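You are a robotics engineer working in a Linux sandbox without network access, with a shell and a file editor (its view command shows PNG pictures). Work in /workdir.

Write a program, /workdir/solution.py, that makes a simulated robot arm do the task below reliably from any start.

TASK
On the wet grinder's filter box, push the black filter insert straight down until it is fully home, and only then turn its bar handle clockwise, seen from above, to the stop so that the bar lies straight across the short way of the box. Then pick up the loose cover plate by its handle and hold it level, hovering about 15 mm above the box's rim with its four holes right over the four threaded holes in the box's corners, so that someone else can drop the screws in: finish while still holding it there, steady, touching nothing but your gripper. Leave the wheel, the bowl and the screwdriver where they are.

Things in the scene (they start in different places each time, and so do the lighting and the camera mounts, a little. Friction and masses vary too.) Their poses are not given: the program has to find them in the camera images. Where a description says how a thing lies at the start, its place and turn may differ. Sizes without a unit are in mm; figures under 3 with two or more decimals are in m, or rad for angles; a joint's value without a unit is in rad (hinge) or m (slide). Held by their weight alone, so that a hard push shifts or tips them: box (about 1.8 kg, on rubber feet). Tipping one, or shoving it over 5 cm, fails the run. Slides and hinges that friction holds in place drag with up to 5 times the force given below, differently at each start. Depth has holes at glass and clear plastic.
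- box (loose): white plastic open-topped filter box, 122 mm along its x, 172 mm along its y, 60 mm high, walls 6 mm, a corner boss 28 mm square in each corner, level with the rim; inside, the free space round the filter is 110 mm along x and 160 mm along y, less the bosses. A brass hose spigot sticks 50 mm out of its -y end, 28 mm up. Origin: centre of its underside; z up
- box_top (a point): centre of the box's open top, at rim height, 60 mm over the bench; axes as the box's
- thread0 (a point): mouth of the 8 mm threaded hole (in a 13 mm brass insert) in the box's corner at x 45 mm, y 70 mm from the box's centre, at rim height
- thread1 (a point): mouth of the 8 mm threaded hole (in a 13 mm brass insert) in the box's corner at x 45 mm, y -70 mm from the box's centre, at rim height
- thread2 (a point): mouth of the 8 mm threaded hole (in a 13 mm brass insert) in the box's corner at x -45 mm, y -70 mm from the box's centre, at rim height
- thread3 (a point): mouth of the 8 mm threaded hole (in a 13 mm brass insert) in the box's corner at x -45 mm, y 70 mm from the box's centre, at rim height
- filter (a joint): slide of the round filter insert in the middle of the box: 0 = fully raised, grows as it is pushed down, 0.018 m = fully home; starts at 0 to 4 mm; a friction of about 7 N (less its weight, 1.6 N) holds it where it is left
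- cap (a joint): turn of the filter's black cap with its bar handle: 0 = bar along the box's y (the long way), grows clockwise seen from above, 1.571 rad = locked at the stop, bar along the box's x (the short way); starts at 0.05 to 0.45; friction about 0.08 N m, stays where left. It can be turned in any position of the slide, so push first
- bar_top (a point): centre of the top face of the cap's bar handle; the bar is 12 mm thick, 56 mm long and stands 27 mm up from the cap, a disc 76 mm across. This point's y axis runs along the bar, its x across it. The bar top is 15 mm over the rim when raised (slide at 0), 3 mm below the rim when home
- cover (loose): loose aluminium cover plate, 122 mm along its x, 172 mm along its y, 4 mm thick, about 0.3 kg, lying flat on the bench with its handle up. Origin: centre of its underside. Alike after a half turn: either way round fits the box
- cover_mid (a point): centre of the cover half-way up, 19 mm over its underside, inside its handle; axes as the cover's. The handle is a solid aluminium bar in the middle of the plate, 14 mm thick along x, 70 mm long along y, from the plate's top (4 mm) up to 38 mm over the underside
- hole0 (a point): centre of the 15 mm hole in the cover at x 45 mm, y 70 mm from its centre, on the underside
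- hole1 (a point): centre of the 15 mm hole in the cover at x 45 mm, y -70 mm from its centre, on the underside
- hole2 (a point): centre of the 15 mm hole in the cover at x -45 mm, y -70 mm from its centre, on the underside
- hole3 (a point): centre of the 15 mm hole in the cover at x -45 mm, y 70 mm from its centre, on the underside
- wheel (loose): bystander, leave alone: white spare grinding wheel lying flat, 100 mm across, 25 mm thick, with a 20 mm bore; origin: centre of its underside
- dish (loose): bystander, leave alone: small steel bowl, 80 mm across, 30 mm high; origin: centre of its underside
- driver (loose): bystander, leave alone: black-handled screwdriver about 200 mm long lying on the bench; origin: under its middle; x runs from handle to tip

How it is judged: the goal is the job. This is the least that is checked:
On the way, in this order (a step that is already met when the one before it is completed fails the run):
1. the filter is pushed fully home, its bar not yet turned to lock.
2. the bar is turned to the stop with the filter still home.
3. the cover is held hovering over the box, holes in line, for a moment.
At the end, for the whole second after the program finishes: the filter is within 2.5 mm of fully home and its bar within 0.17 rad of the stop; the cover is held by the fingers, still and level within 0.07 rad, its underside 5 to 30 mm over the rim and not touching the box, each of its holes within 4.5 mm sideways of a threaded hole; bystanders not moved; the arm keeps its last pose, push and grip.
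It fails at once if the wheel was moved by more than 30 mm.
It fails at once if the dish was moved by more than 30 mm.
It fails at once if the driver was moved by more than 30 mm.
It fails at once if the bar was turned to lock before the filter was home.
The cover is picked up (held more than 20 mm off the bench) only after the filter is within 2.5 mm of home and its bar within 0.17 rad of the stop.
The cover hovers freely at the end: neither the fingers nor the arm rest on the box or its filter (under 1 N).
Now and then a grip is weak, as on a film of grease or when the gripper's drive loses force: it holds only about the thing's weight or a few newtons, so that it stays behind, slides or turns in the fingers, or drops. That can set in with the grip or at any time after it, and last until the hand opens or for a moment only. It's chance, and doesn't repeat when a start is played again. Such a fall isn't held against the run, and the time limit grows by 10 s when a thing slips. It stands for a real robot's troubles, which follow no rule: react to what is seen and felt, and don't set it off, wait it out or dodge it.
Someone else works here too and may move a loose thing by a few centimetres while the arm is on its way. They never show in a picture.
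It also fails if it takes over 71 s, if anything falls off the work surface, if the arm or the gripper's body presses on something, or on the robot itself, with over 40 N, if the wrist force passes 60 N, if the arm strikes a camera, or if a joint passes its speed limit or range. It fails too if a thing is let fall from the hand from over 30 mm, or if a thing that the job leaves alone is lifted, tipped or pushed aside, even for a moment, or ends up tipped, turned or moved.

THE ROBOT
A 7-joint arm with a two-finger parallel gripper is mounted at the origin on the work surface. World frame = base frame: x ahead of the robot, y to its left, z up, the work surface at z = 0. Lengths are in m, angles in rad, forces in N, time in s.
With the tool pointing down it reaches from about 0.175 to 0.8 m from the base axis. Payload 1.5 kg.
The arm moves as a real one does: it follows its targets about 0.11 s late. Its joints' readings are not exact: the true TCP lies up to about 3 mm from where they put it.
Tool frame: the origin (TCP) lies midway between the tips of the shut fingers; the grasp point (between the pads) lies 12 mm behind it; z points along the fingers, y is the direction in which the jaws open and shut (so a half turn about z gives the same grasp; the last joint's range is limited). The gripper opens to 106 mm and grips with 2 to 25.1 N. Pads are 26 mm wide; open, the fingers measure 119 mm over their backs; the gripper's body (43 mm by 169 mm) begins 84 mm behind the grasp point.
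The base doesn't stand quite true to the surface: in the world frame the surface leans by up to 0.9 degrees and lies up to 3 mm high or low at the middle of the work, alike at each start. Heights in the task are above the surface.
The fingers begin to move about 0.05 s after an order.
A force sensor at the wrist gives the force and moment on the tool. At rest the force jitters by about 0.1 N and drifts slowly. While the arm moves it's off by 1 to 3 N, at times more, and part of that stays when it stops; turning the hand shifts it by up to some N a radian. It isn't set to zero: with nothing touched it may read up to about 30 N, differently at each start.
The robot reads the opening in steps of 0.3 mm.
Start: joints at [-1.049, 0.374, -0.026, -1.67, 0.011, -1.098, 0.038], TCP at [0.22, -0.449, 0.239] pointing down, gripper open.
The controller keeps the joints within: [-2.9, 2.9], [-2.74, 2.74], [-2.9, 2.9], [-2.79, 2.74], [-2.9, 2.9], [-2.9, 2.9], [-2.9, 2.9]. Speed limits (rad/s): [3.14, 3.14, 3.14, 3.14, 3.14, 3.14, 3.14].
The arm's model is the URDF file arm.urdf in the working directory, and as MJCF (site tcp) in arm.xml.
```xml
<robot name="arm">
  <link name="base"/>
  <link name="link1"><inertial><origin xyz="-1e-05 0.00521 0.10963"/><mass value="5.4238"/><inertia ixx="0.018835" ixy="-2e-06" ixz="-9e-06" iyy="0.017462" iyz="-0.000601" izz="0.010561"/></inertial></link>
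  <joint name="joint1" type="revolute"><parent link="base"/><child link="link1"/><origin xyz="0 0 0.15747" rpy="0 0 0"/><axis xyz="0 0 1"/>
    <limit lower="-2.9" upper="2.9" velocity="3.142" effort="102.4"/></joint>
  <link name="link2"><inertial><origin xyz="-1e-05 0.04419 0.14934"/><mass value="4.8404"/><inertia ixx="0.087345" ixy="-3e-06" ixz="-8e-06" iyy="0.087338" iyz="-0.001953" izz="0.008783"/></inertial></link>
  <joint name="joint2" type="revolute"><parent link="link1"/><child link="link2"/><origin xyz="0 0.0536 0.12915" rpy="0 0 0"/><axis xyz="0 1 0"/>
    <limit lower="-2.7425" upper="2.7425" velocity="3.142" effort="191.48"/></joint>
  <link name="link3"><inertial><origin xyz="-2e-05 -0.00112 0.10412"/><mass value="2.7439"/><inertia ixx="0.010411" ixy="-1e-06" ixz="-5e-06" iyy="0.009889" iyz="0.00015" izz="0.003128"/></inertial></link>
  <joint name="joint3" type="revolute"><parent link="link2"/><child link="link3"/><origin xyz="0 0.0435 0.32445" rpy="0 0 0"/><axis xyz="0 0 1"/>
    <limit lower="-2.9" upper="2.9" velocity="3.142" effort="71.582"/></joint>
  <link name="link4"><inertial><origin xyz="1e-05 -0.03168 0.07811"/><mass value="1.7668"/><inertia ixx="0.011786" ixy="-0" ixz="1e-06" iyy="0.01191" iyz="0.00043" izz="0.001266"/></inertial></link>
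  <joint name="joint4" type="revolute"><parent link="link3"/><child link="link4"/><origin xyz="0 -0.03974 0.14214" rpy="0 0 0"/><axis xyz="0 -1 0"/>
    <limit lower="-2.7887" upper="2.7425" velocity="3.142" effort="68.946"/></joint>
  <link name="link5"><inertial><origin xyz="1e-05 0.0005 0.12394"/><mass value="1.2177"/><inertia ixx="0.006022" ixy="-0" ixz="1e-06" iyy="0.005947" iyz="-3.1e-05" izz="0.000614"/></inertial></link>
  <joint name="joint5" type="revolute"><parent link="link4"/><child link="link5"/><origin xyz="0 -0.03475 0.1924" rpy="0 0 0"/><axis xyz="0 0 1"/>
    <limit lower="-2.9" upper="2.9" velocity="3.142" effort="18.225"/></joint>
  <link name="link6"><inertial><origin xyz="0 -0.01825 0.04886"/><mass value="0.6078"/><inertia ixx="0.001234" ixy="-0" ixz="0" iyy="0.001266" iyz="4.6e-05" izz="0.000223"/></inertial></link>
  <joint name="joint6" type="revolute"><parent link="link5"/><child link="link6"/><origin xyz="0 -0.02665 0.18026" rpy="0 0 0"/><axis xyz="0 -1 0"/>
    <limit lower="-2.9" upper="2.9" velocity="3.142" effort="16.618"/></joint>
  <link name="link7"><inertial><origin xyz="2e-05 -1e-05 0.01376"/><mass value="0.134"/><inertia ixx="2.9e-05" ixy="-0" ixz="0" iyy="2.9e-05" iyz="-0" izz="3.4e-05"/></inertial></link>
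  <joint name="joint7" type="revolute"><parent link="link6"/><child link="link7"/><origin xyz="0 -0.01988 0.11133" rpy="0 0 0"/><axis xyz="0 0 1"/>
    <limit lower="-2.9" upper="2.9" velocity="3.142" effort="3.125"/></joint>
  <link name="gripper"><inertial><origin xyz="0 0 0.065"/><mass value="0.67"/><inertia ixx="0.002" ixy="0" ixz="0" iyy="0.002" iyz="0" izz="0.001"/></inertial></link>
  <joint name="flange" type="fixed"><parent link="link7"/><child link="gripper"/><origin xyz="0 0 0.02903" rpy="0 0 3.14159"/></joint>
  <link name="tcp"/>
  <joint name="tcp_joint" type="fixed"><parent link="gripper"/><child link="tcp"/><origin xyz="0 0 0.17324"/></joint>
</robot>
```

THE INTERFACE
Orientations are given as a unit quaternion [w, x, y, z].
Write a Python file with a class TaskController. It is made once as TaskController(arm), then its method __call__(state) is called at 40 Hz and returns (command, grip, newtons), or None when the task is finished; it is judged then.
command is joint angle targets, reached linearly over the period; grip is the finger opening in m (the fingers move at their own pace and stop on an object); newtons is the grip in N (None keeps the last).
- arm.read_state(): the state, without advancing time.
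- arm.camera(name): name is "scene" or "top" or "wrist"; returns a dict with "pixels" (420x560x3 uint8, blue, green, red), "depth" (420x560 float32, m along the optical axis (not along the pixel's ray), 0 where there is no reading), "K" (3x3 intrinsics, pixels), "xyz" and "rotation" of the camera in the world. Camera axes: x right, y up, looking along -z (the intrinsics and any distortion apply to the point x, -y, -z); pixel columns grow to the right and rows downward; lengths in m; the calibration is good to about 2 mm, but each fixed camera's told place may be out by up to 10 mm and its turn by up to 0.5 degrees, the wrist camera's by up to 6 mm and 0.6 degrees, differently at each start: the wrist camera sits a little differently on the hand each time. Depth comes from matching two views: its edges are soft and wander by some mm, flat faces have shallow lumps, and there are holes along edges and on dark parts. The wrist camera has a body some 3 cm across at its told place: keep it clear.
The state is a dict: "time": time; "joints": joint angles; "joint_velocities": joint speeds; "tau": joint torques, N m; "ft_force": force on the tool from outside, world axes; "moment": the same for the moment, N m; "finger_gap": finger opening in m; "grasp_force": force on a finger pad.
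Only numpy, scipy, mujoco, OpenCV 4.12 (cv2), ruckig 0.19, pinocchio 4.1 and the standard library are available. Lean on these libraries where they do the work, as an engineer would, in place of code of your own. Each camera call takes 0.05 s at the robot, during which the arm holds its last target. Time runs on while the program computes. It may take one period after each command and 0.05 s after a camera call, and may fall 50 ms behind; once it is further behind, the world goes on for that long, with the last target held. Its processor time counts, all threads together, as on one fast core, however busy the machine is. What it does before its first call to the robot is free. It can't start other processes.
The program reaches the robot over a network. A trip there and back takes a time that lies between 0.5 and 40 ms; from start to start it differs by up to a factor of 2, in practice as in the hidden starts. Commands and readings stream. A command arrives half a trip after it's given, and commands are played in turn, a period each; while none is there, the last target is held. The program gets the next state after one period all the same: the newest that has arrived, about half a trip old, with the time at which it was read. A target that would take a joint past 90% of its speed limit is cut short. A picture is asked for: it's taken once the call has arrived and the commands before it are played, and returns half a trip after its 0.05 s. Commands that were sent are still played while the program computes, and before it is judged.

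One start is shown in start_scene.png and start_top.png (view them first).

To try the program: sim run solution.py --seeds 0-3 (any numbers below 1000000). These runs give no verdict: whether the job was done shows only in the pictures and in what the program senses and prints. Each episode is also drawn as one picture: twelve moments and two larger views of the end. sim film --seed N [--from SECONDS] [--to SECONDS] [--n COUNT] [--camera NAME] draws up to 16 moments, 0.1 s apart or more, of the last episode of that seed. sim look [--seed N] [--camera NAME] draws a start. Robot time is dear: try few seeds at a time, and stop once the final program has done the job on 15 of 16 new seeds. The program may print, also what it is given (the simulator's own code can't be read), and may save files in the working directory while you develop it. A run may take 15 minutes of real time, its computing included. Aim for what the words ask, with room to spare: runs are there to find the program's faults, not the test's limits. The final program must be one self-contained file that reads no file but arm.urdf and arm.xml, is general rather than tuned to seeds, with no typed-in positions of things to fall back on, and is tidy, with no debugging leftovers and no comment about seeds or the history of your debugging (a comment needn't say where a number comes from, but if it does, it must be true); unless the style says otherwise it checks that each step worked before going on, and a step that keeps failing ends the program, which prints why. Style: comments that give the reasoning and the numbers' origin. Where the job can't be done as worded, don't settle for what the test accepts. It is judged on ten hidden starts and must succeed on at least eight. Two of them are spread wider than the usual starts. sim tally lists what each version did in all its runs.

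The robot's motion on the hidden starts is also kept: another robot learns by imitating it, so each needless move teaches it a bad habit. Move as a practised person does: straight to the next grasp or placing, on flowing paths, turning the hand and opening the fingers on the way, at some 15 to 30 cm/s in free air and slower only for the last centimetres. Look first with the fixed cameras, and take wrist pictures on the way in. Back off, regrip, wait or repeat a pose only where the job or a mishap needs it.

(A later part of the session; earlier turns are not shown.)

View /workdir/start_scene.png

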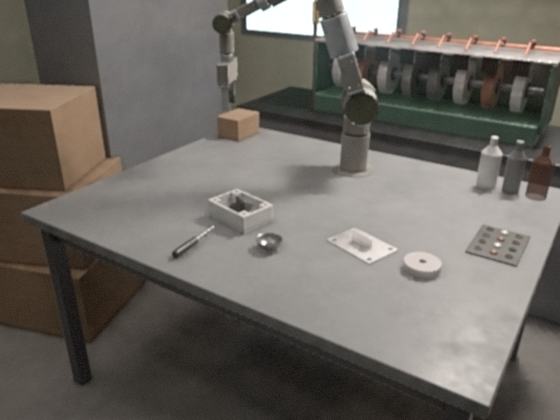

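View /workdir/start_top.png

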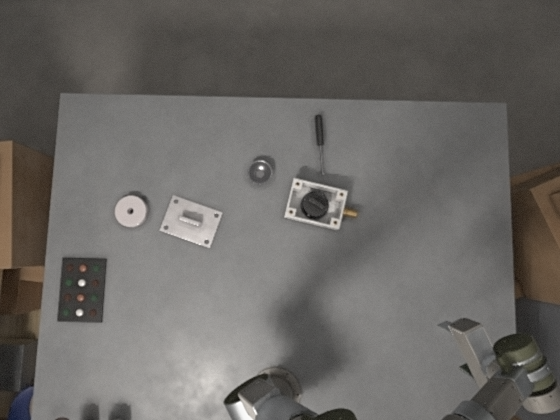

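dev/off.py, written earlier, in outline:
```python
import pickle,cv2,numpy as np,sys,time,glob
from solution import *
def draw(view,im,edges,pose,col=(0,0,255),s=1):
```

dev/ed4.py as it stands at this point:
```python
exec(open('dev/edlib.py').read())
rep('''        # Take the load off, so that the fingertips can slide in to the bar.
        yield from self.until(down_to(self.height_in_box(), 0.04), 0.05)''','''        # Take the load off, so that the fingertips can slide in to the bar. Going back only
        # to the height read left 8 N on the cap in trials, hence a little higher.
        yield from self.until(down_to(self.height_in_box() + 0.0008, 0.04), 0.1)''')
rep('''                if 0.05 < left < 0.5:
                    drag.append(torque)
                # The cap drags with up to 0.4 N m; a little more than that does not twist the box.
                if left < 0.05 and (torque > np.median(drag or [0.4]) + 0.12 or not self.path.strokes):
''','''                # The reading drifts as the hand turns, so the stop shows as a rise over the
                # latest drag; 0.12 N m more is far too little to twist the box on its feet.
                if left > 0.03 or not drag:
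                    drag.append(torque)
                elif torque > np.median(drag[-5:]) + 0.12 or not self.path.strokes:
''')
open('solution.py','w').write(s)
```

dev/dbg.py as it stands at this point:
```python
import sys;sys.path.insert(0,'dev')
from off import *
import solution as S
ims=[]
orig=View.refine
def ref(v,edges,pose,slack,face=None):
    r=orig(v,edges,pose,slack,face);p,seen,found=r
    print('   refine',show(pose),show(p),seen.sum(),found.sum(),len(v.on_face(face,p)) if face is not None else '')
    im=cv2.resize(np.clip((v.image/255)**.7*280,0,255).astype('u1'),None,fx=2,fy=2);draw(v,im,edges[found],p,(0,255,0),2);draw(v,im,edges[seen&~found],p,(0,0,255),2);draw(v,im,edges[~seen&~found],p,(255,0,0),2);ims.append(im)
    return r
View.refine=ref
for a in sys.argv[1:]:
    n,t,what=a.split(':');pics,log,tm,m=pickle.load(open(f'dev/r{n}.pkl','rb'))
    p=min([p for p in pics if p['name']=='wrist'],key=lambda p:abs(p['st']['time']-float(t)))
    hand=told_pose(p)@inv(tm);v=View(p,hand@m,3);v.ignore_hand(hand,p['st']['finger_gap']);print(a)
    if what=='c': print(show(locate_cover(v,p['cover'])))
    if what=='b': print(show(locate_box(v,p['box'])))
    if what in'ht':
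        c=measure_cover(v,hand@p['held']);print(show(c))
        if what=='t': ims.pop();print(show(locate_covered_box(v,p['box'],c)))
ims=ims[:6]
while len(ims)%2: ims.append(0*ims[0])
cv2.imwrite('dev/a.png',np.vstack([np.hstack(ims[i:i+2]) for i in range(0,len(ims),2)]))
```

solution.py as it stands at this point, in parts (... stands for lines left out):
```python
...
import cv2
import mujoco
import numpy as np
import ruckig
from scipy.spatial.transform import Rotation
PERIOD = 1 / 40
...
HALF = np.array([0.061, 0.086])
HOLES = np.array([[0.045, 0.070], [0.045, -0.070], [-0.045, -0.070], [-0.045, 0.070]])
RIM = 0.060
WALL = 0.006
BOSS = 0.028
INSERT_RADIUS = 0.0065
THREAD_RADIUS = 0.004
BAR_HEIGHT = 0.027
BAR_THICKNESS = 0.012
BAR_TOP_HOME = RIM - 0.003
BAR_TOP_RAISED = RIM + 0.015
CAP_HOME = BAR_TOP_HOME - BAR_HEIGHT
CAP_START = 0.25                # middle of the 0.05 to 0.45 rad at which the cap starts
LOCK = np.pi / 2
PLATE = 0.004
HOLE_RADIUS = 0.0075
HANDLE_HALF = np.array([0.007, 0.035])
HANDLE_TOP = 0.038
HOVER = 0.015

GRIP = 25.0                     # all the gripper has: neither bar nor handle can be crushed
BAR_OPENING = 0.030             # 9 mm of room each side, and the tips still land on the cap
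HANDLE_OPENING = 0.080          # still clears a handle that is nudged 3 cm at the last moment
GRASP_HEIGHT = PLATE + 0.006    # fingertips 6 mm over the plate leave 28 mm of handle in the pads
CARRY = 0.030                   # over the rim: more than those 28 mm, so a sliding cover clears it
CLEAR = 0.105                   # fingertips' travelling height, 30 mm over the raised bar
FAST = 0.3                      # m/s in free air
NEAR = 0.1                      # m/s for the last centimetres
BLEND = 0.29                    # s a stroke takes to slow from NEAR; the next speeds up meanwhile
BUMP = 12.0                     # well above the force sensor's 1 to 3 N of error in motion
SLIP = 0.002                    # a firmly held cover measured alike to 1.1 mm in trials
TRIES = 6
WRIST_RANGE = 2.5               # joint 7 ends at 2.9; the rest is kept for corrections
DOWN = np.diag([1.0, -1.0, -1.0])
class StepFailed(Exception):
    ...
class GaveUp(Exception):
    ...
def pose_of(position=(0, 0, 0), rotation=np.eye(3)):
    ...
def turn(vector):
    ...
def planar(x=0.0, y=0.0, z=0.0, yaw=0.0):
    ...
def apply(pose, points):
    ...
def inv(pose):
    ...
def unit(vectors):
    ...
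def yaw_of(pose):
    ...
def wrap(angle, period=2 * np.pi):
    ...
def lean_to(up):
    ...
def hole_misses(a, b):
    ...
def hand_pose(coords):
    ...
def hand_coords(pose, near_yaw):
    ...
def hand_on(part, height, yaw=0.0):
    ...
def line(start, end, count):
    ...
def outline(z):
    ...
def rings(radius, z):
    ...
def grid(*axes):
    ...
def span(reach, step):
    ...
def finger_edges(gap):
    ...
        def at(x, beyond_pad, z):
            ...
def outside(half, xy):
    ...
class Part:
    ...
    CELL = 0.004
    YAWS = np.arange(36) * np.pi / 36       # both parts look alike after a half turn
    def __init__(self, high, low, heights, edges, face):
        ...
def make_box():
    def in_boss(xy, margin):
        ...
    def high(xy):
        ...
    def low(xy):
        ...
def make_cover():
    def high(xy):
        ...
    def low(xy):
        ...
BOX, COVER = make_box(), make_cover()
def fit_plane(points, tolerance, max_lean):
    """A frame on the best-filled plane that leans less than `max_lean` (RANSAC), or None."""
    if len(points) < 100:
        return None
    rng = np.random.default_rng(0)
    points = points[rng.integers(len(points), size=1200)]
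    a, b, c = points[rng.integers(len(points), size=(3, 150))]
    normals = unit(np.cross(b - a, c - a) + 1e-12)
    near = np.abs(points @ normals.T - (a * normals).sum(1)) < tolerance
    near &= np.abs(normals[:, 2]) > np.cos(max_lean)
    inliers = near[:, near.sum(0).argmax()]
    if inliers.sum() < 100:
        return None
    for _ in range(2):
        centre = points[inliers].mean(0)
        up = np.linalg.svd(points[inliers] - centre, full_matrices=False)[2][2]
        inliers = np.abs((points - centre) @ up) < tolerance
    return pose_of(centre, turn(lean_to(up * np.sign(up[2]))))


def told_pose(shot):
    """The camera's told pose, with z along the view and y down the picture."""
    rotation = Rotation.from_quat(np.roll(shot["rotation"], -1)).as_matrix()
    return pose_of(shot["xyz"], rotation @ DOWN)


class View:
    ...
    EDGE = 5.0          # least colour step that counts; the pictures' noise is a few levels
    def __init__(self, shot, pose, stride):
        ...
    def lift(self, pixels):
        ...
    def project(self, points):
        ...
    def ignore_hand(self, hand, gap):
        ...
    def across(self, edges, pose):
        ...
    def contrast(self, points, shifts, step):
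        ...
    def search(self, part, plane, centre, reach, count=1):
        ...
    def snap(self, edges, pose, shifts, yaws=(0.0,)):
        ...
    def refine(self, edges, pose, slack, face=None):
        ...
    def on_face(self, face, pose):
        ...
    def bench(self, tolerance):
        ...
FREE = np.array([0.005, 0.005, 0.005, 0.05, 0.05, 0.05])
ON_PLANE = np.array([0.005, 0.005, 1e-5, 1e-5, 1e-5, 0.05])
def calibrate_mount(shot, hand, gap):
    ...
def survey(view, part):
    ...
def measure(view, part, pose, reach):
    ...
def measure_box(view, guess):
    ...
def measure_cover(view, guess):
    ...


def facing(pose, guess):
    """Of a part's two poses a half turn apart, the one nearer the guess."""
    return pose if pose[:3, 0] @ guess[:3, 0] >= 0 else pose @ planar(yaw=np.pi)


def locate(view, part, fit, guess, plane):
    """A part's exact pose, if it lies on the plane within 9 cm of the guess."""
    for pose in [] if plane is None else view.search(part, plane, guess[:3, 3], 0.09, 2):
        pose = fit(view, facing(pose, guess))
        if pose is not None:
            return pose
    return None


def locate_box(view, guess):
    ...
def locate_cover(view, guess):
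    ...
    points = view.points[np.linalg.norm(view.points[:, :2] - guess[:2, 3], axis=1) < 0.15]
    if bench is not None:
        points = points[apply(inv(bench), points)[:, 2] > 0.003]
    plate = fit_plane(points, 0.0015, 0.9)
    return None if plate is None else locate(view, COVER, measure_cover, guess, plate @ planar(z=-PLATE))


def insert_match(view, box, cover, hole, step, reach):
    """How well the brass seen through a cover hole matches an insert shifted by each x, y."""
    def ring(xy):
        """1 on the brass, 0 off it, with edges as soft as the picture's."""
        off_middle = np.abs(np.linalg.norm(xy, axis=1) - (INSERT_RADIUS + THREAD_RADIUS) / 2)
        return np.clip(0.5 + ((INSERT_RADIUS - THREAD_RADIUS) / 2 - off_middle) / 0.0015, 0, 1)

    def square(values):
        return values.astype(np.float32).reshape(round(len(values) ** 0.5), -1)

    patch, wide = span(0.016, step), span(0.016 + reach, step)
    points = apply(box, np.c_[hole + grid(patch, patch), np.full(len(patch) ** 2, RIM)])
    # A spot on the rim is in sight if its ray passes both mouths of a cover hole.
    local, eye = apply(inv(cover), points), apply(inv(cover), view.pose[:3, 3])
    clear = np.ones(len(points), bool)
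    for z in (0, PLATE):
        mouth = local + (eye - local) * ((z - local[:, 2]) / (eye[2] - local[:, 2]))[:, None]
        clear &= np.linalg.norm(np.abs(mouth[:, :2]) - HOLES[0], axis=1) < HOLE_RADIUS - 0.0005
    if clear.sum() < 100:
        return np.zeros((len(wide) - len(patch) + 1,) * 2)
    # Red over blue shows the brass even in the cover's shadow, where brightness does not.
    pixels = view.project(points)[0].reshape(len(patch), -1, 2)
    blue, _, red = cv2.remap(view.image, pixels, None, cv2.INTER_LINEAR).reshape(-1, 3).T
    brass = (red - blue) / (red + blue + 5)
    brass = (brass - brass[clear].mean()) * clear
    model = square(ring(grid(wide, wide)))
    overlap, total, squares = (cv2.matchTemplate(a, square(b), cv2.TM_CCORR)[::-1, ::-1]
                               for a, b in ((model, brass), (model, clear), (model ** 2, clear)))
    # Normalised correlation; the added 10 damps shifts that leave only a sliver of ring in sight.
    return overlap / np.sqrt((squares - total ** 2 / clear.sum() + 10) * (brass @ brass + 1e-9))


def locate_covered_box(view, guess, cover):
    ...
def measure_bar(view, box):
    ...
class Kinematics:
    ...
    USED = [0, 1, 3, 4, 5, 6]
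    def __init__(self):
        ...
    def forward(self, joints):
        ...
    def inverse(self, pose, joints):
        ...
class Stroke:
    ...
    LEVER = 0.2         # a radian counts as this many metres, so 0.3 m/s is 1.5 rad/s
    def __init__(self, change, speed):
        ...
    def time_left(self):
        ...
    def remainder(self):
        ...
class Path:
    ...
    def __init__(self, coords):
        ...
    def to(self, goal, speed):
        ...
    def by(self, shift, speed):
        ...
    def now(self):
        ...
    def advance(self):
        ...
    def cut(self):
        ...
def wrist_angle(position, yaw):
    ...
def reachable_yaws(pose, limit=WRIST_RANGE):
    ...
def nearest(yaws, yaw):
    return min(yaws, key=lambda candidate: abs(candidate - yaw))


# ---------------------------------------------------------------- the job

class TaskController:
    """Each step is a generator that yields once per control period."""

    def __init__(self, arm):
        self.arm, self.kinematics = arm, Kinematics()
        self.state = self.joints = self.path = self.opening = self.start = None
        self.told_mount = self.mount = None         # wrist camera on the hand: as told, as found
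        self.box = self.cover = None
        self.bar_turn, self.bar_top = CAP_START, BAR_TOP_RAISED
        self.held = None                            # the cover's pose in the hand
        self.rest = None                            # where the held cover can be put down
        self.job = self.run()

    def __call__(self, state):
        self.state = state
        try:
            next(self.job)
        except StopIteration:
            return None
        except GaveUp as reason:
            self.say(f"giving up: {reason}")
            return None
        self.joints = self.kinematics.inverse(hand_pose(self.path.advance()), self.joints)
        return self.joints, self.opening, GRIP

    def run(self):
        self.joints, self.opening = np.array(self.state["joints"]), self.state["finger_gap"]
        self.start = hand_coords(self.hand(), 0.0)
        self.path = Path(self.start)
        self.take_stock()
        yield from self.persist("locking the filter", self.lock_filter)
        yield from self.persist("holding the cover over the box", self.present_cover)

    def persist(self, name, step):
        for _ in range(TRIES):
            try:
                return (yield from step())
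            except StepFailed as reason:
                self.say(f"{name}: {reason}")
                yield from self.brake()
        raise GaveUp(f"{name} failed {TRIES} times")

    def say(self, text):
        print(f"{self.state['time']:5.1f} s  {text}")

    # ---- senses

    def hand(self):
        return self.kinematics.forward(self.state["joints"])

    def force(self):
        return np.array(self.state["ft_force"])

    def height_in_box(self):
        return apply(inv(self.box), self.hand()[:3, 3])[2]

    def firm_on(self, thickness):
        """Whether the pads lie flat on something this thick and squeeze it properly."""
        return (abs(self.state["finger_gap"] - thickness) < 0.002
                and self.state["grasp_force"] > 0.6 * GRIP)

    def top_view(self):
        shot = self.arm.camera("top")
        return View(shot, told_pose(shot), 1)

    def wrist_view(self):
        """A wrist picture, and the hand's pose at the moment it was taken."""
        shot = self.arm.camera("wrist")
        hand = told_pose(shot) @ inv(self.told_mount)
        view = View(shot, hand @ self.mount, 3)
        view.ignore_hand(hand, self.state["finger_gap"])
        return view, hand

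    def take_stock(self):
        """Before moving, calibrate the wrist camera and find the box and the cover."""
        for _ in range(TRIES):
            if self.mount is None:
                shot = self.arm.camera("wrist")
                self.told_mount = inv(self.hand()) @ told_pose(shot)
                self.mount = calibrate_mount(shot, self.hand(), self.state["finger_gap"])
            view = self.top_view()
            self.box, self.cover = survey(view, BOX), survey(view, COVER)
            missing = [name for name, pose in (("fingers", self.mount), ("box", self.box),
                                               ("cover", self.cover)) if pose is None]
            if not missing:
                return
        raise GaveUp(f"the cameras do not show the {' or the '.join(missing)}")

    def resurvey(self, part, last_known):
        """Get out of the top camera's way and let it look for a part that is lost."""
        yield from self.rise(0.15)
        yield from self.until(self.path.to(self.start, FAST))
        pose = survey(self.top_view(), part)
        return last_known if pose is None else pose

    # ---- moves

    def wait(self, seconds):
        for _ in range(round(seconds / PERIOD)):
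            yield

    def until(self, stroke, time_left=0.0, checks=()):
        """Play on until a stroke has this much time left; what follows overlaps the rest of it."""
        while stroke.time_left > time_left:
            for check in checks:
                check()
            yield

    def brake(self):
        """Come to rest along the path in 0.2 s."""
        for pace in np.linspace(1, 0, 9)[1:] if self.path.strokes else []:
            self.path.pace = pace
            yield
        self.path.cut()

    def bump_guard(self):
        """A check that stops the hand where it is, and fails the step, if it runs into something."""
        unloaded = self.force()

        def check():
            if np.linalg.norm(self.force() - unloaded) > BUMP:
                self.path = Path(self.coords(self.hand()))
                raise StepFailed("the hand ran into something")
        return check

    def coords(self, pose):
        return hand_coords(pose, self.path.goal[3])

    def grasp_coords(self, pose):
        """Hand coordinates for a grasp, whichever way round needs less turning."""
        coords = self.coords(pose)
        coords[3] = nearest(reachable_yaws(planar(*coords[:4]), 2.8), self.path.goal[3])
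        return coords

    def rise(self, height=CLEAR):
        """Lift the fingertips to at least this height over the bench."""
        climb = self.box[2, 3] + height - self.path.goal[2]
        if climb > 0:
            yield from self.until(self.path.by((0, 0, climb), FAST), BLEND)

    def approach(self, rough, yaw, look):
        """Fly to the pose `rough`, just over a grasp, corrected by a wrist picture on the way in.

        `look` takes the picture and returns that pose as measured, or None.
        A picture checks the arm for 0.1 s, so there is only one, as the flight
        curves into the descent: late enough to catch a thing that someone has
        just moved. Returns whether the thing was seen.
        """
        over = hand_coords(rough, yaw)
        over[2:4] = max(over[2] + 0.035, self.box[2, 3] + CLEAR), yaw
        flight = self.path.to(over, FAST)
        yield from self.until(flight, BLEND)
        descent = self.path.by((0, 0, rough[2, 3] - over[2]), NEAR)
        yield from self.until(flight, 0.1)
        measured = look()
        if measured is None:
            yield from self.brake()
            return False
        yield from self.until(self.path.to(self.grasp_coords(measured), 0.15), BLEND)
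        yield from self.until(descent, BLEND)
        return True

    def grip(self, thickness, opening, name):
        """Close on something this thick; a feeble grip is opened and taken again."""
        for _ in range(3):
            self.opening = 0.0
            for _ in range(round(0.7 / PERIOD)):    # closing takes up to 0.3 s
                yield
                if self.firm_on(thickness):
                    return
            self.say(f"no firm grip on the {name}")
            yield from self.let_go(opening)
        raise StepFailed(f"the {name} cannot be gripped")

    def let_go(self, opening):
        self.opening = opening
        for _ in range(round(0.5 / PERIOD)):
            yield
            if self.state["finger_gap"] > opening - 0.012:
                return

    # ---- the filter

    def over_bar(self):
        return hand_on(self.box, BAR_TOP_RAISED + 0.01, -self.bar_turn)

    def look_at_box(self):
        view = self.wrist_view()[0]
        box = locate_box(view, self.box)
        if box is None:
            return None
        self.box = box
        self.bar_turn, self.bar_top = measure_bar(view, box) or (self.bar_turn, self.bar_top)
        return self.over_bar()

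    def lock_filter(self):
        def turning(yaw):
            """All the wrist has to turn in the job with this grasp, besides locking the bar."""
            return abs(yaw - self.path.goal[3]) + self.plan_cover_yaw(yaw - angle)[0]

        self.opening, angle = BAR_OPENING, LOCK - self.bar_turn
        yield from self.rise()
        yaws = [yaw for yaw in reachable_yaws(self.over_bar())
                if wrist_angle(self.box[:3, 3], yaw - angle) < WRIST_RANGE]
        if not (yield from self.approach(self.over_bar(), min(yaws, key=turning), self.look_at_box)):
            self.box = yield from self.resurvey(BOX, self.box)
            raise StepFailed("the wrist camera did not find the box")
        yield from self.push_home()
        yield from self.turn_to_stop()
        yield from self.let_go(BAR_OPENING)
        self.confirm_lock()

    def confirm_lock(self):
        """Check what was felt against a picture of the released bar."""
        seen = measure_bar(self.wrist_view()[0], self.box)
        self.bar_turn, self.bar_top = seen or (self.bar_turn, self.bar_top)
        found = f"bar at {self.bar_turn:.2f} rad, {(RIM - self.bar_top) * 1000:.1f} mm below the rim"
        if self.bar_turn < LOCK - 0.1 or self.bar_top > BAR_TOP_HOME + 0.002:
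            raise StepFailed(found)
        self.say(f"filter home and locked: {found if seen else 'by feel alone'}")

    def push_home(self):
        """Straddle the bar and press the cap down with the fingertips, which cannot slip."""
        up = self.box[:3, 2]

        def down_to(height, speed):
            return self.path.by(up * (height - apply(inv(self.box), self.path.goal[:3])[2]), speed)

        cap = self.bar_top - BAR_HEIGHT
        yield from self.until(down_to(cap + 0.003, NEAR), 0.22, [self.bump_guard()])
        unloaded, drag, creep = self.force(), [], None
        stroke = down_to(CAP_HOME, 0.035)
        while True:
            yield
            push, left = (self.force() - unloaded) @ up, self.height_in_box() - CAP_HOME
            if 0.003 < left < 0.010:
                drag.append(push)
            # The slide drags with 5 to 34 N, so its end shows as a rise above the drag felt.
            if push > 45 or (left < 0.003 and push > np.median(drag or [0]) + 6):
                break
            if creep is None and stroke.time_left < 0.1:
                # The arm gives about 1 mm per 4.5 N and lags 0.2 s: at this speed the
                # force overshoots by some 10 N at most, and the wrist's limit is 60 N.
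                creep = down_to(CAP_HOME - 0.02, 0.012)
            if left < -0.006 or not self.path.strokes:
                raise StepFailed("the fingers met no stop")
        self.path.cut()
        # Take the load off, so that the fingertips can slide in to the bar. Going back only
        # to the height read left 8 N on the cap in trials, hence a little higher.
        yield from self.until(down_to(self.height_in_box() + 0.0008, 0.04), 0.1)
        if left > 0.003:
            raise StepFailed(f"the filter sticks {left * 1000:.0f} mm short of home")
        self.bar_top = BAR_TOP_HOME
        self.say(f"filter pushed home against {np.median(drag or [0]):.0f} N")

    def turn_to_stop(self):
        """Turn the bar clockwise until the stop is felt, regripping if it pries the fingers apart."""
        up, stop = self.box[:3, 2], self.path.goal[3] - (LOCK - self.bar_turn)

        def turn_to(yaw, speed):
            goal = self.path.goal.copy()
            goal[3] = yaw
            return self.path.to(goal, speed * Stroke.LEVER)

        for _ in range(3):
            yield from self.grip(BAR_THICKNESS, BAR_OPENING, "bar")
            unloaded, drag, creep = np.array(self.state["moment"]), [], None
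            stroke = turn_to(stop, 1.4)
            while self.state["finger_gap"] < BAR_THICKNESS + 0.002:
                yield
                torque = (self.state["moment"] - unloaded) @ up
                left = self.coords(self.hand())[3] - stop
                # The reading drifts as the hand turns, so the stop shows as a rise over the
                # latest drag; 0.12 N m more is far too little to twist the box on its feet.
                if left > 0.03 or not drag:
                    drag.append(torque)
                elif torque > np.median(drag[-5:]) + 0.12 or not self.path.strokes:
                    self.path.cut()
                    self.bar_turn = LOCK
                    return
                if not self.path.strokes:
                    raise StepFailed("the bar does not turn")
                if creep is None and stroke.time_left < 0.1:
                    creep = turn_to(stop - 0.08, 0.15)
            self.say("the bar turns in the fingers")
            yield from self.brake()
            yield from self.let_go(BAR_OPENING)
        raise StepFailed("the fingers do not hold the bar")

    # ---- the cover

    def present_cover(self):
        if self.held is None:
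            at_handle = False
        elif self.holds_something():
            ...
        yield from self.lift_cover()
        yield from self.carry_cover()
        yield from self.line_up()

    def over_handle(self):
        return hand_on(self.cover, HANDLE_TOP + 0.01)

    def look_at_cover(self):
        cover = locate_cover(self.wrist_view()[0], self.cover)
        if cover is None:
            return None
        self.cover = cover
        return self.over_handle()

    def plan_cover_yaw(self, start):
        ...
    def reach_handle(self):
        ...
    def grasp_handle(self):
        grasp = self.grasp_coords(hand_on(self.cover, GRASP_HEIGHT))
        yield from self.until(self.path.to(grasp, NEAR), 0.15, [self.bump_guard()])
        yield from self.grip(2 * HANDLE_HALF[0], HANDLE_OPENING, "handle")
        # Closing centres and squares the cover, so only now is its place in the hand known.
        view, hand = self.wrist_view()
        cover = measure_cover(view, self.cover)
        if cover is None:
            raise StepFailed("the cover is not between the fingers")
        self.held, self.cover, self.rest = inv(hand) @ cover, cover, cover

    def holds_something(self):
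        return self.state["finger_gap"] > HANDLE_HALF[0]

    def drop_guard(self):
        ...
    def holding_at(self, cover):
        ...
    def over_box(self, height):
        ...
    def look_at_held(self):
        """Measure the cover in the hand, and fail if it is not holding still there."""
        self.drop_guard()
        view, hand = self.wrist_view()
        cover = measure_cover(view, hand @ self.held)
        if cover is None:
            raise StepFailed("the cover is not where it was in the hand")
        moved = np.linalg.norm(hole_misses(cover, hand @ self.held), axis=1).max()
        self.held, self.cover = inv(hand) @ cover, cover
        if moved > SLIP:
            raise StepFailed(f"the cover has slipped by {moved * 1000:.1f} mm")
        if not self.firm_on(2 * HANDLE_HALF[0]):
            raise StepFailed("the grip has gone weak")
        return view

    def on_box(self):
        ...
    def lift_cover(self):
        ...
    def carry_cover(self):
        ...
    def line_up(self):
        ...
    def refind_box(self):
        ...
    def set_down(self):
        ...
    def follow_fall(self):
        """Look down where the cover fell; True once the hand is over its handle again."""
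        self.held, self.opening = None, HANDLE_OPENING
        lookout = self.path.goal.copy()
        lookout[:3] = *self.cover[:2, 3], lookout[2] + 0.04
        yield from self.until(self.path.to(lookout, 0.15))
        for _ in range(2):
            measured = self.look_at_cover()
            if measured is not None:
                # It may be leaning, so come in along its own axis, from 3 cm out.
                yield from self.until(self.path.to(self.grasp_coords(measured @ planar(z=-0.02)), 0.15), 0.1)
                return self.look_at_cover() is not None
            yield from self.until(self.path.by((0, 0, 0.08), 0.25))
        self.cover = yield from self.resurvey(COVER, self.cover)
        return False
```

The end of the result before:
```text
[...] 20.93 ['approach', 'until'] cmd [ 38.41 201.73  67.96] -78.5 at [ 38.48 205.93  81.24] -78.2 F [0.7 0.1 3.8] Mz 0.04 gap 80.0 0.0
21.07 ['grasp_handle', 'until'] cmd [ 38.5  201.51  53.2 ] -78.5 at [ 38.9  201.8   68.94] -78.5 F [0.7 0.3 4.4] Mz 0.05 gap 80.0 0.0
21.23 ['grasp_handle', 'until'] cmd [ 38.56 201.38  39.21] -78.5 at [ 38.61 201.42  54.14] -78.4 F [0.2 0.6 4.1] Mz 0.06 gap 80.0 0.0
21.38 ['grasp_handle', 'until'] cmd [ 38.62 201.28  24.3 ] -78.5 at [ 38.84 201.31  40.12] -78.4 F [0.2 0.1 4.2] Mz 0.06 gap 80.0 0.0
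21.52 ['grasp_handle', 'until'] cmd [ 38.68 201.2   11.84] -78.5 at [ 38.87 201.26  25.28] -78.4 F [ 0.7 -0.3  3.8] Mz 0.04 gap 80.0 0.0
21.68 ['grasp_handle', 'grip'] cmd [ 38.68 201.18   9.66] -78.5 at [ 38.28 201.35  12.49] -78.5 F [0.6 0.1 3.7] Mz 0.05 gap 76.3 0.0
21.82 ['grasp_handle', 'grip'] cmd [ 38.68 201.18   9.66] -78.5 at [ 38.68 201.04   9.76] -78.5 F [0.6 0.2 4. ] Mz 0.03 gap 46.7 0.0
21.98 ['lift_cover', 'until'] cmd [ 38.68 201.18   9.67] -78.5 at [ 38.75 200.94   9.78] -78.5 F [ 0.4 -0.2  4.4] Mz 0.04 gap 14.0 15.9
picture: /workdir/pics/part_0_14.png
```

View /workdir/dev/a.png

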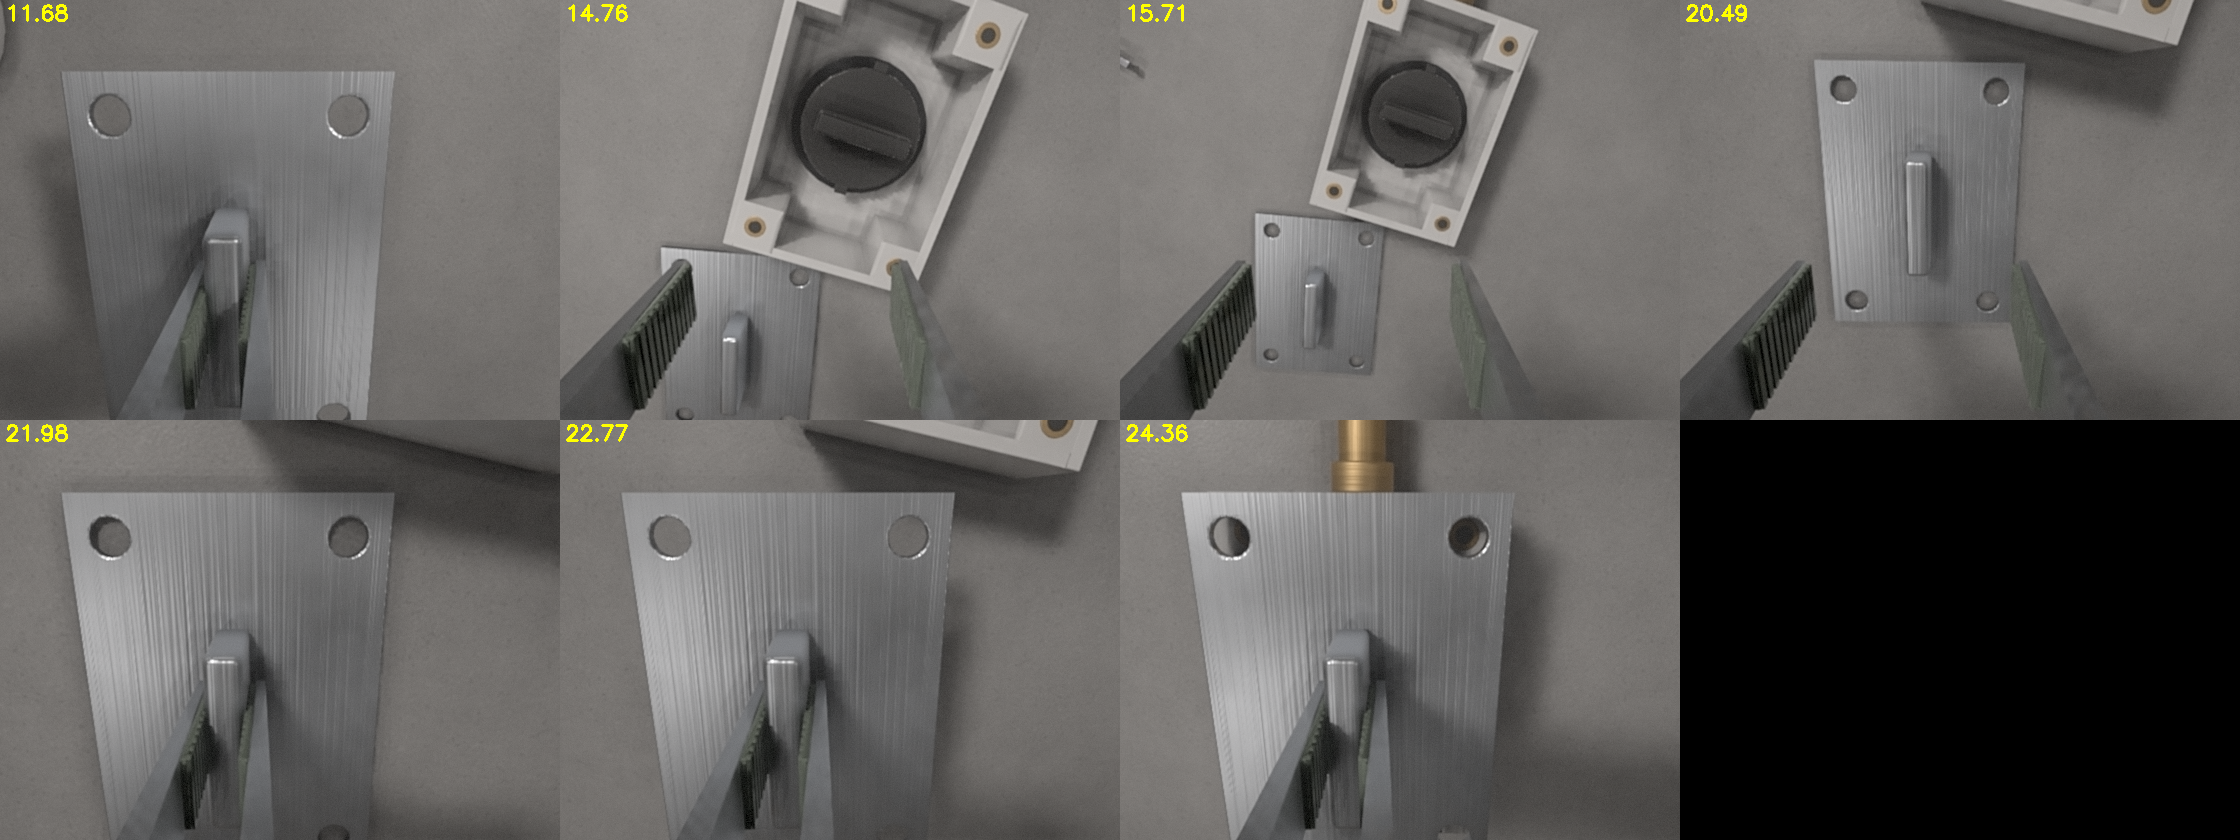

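```bash
cd /workdir; cat > dev/ed5.py <<'E'
exec(open('dev/edlib.py').read())
between("def locate(view","def insert_match",'''def locate(view, part, fit, guess, plane, reach):
    """A part's exact pose, if it lies on the plane within `reach` of the guess."""
    for pose in [] if plane is None else view.search(part, plane, guess[:3, 3], reach, 3):
        pose = fit(view, facing(pose, guess))
        if pose is not None:
            return pose
    return None


def locate_box(view, guess):
    return locate(view, BOX, measure_box, guess, view.bench(0.0015), NUDGE)


def locate_cover(view, guess, reach):
    bench = view.bench(0.0015)
    pose = locate(view, COVER, measure_cover, guess, bench, reach)
    if pose is not None:
        return pose
    # After a fall it may lie on the box or lean on it: then it is the largest raised plane.
    points = view.points[np.linalg.norm(view.points[:, :2] - guess[:2, 3], axis=1) < reach + 0.06]
    if bench is not None:
        points = points[apply(inv(bench), points)[:, 2] > 0.003]
    plate = fit_plane(points, 0.0015, 0.9)
    if plate is None:
        return None
    return locate(view, COVER, measure_cover, guess, plate @ planar(z=-PLATE), reach)


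''')
rep("TRIES = 6","NUDGE = 0.09                    # search range: the top camera's 2 cm of error, and a shove on top\nTRIES = 6")
between("    def grip(self","    # ---- the filter",'''    def grip(self, thickness):
        """Close the fingers; returns whether they come to rest firmly on something this thick."""
        self.opening, gaps = 0.0, []
        # They start 0.05 s and a network trip late, so 0.25 s without moving means they have stopped.
        while len(gaps) < 10 or gaps[-10] - gaps[-1] > 0.001:
            yield
            gaps.append(self.state["finger_gap"])
            if self.firm_on(thickness):
                return True
        return False

    def let_go(self, opening):
        self.opening = opening
        free = min(self.state["finger_gap"] + 0.006, opening - 0.002)
        for _ in range(round(0.5 / PERIOD)):
            yield
            if self.state["finger_gap"] > free:
                return

''')
between("    def confirm_lock","        found = f",'''    def look_at_bar(self):
        seen = measure_bar(self.wrist_view()[0], self.box)
        self.bar_turn, self.bar_top = seen or (self.bar_turn, self.bar_top)
        return seen is not None

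    def confirm_lock(self):
        """Check what was felt against a picture of the released bar."""
        seen = self.look_at_bar()
''')
rep("        yield from self.turn_to_stop()\n","        yield from self.turn_bar()\n")
between("    def turn_to_stop","    # ---- the cover",'''    def swivel(self, yaw, speed):
        """Turn the hand about its own axis, at this many rad/s."""
        goal = self.path.goal.copy()
        goal[3] = yaw
        return self.path.to(goal, speed * Stroke.LEVER)

    def turn_bar(self):
        stop = self.path.goal[3] - (LOCK - self.bar_turn)
        for _ in range(3):
            if (yield from self.grip(BAR_THICKNESS)) and (yield from self.turn_to_stop(stop)):
                self.bar_turn = LOCK
                return
            self.say("the fingers do not hold the bar: regripping")
            yield from self.brake()
            yield from self.let_go(BAR_OPENING)
            # Closing does not square a bar that lies askew, so square the hand to the bar.
            self.look_at_bar()
            yield from self.until(self.swivel(stop + LOCK - self.bar_turn, 1.4))
        raise StepFailed("the bar cannot be gripped")

    def turn_to_stop(self, stop):
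        """Turn clockwise until the stop is felt near this yaw; False if the bar pries the fingers apart."""
        stroke, creep, drag = self.swivel(stop, 1.4), None, []
        while self.state["finger_gap"] < BAR_THICKNESS + 0.002:
            yield
            torque = self.state["moment"] @ self.box[:3, 2]
            # The reading drifts as the hand turns, so the stop shows as a rise over the
            # latest drag; 0.12 N m more is far too little to twist the box on its feet.
            if self.coords(self.hand())[3] - stop > 0.03 or not drag:
                drag.append(torque)
            elif torque > np.median(drag[-5:]) + 0.12 or (creep and creep.time_left <= 0):
                self.path.cut()
                return True
            if creep is None and stroke.time_left < 0.1:
                creep = self.swivel(stop - 0.08, 0.15)
            if not self.path.strokes:
                raise StepFailed("the bar does not turn")
        return False

''')
rep('''    def look_at_cover(self):
        cover = locate_cover(self.wrist_view()[0], self.cover)''','''    def look_at_cover(self, reach=NUDGE):
        cover = locate_cover(self.wrist_view()[0], self.cover, reach)''')
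rep('''        yield from self.grip(2 * HANDLE_HALF[0], HANDLE_OPENING, "handle")
''','''        if not (yield from self.grip(HANDLE_THICKNESS)):
            self.say("the fingers do not hold the handle: regripping")
            yield from self.let_go(HANDLE_OPENING)
            if not (yield from self.grip(HANDLE_THICKNESS)):
                raise StepFailed("the handle cannot be gripped")
''')
rep("self.firm_on(2 * HANDLE_HALF[0])","self.firm_on(HANDLE_THICKNESS)")
rep('["finger_gap"] > HANDLE_HALF[0]','["finger_gap"] > HANDLE_THICKNESS / 2')
rep("HANDLE_HALF = np.array([0.007, 0.035])","HANDLE_THICKNESS = 0.014\nHANDLE_HALF = np.array([HANDLE_THICKNESS / 2, 0.035])")
between("        yield from self.until(self.path.to(lookout, 0.15))",None,'''        for _ in range(2):
            yield from self.until(self.path.to(lookout, 0.2))
            # Sliding off the box can take it a long way.
            measured = self.look_at_cover(0.2)
            if measured is not None:
                # It may be leaning, so stop 4 cm out along its own axis, and cross over before dropping.
                goal = self.grasp_coords(measured @ planar(z=-0.03))
                yield from self.until(self.path.to(np.r_[goal[:2], max(goal[2], lookout[2]), goal[3:]], 0.25), BLEND)
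                yield from self.until(self.path.to(goal, 0.15), 0.1)
                return self.look_at_cover() is not None
            lookout[2] += 0.1
        self.cover = yield from self.resurvey(COVER, self.cover)
        return False
''')
open('solution.py','w').write(s)
E
python3 dev/ed5.py; sed -i "s/locate_cover(v,p\['cover'\])/locate_cover(v,p['cover'],.2)/" dev/dbg.py; export OMP_NUM_THREADS=1; python3 dev/dbg.py 20:14.76:c 20:15.71:c
cat > dev/bar2.py <<'E'
import sys;sys.path.insert(0,'dev')
from off import *
ims=[]
for n in (14,15,16,17,19,20,21):
    pics,log,tm,m=pickle.load(open(f'dev/r{n}.pkl','rb'))
    p=[p for p in pics if p['name']=='wrist'][2];b=p['box']
    hand=told_pose(p)@inv(tm);v=View(p,hand@m,3);v.ignore_hand(hand,p['st']['finger_gap']);b2=measure_box(v,b)
    print(n,p['st']['finger_gap'],measure_bar(v,b),None if b2 is None else (show(inv(b)@b2),measure_bar(v,b2)))
    L=apply(inv(b),v.points);L=L[(abs(L[:,:2])<.045).all(1)];im=np.zeros((270,270,3),'u1')
    col=cv2.applyColorMap(np.clip((L[:,2]-.025)/.045*255,0,255).astype('u1')[:,None],cv2.COLORMAP_TURBO)[:,0]
    for q,c in zip(L,col): cv2.circle(im,(int(135+q[0]*3000),int(135-q[1]*3000)),1,c.tolist(),-1)
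    ims.append(im)
cv2.imwrite('dev/b.png',np.hstack(ims))
E
python3 dev/bar2.py
```

View /workdir/dev/b.png

```text
20:14.76:c
   refine [429.47 -55.47   1.1   30.     0.19  -0.4 ] [429.34 -55.59   1.05  29.93   0.4   -0.34] 74 66 110
[429.34 -55.59   1.05  29.93   0.4   -0.34]
20:15.71:c
   refine [429.48 -55.56   1.25  30.     0.27  -0.32] [429.69 -56.3    1.2   29.86   0.35  -0.13] 145 117 134
[429.69 -56.3    1.2   29.86   0.35  -0.13]
14 0.02244 (np.float64(1.578722509620916), np.float64(0.05630397007839131)) (array([ 0.12, -0.15, -0.23,  0.08,  0.4 ,  0.13]), (np.float64(1.580667987733289), np.float64(0.05652993397632119)))
15 0.02244 (np.float64(1.578057653538505), np.float64(0.05626083341923001)) (array([-0.03,  0.3 , -0.5 , -0.  ,  0.34, -0.42]), (np.float64(1.577899469585894), np.float64(0.05674067191899918)))
16 0.019536 (np.float64(1.6140020243227697), np.float64(0.056395697271993256)) (array([ 0.34, -0.21, -0.08, -0.05, -0.41,  0.45]), (np.float64(1.6160180941651716), np.float64(0.056424161342333724)))
17 0.02244 (np.float64(1.5844288439797491), np.float64(0.05631277987211278)) (array([ 0.22, -0.09, -0.25,  0.05,  0.22, -0.09]), (np.float64(1.5853227827358047), np.float64(0.05654266128626914)))
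19 0.019536 (np.float64(1.588579501603399), np.float64(0.056490741021235115)) None
20 0.019536 (np.float64(1.612756754055785), np.float64(0.05644707407715762)) (array([ 0.6 ,  0.24,  0.02, -0.73, -0.32,  0.16]), (np.float64(1.5987007050541417), np.float64(0.056398023366980014)))
21 0.020856000000000003 (np.float64(1.6478756136331496), np.float64(0.05618333270685176)) None
```

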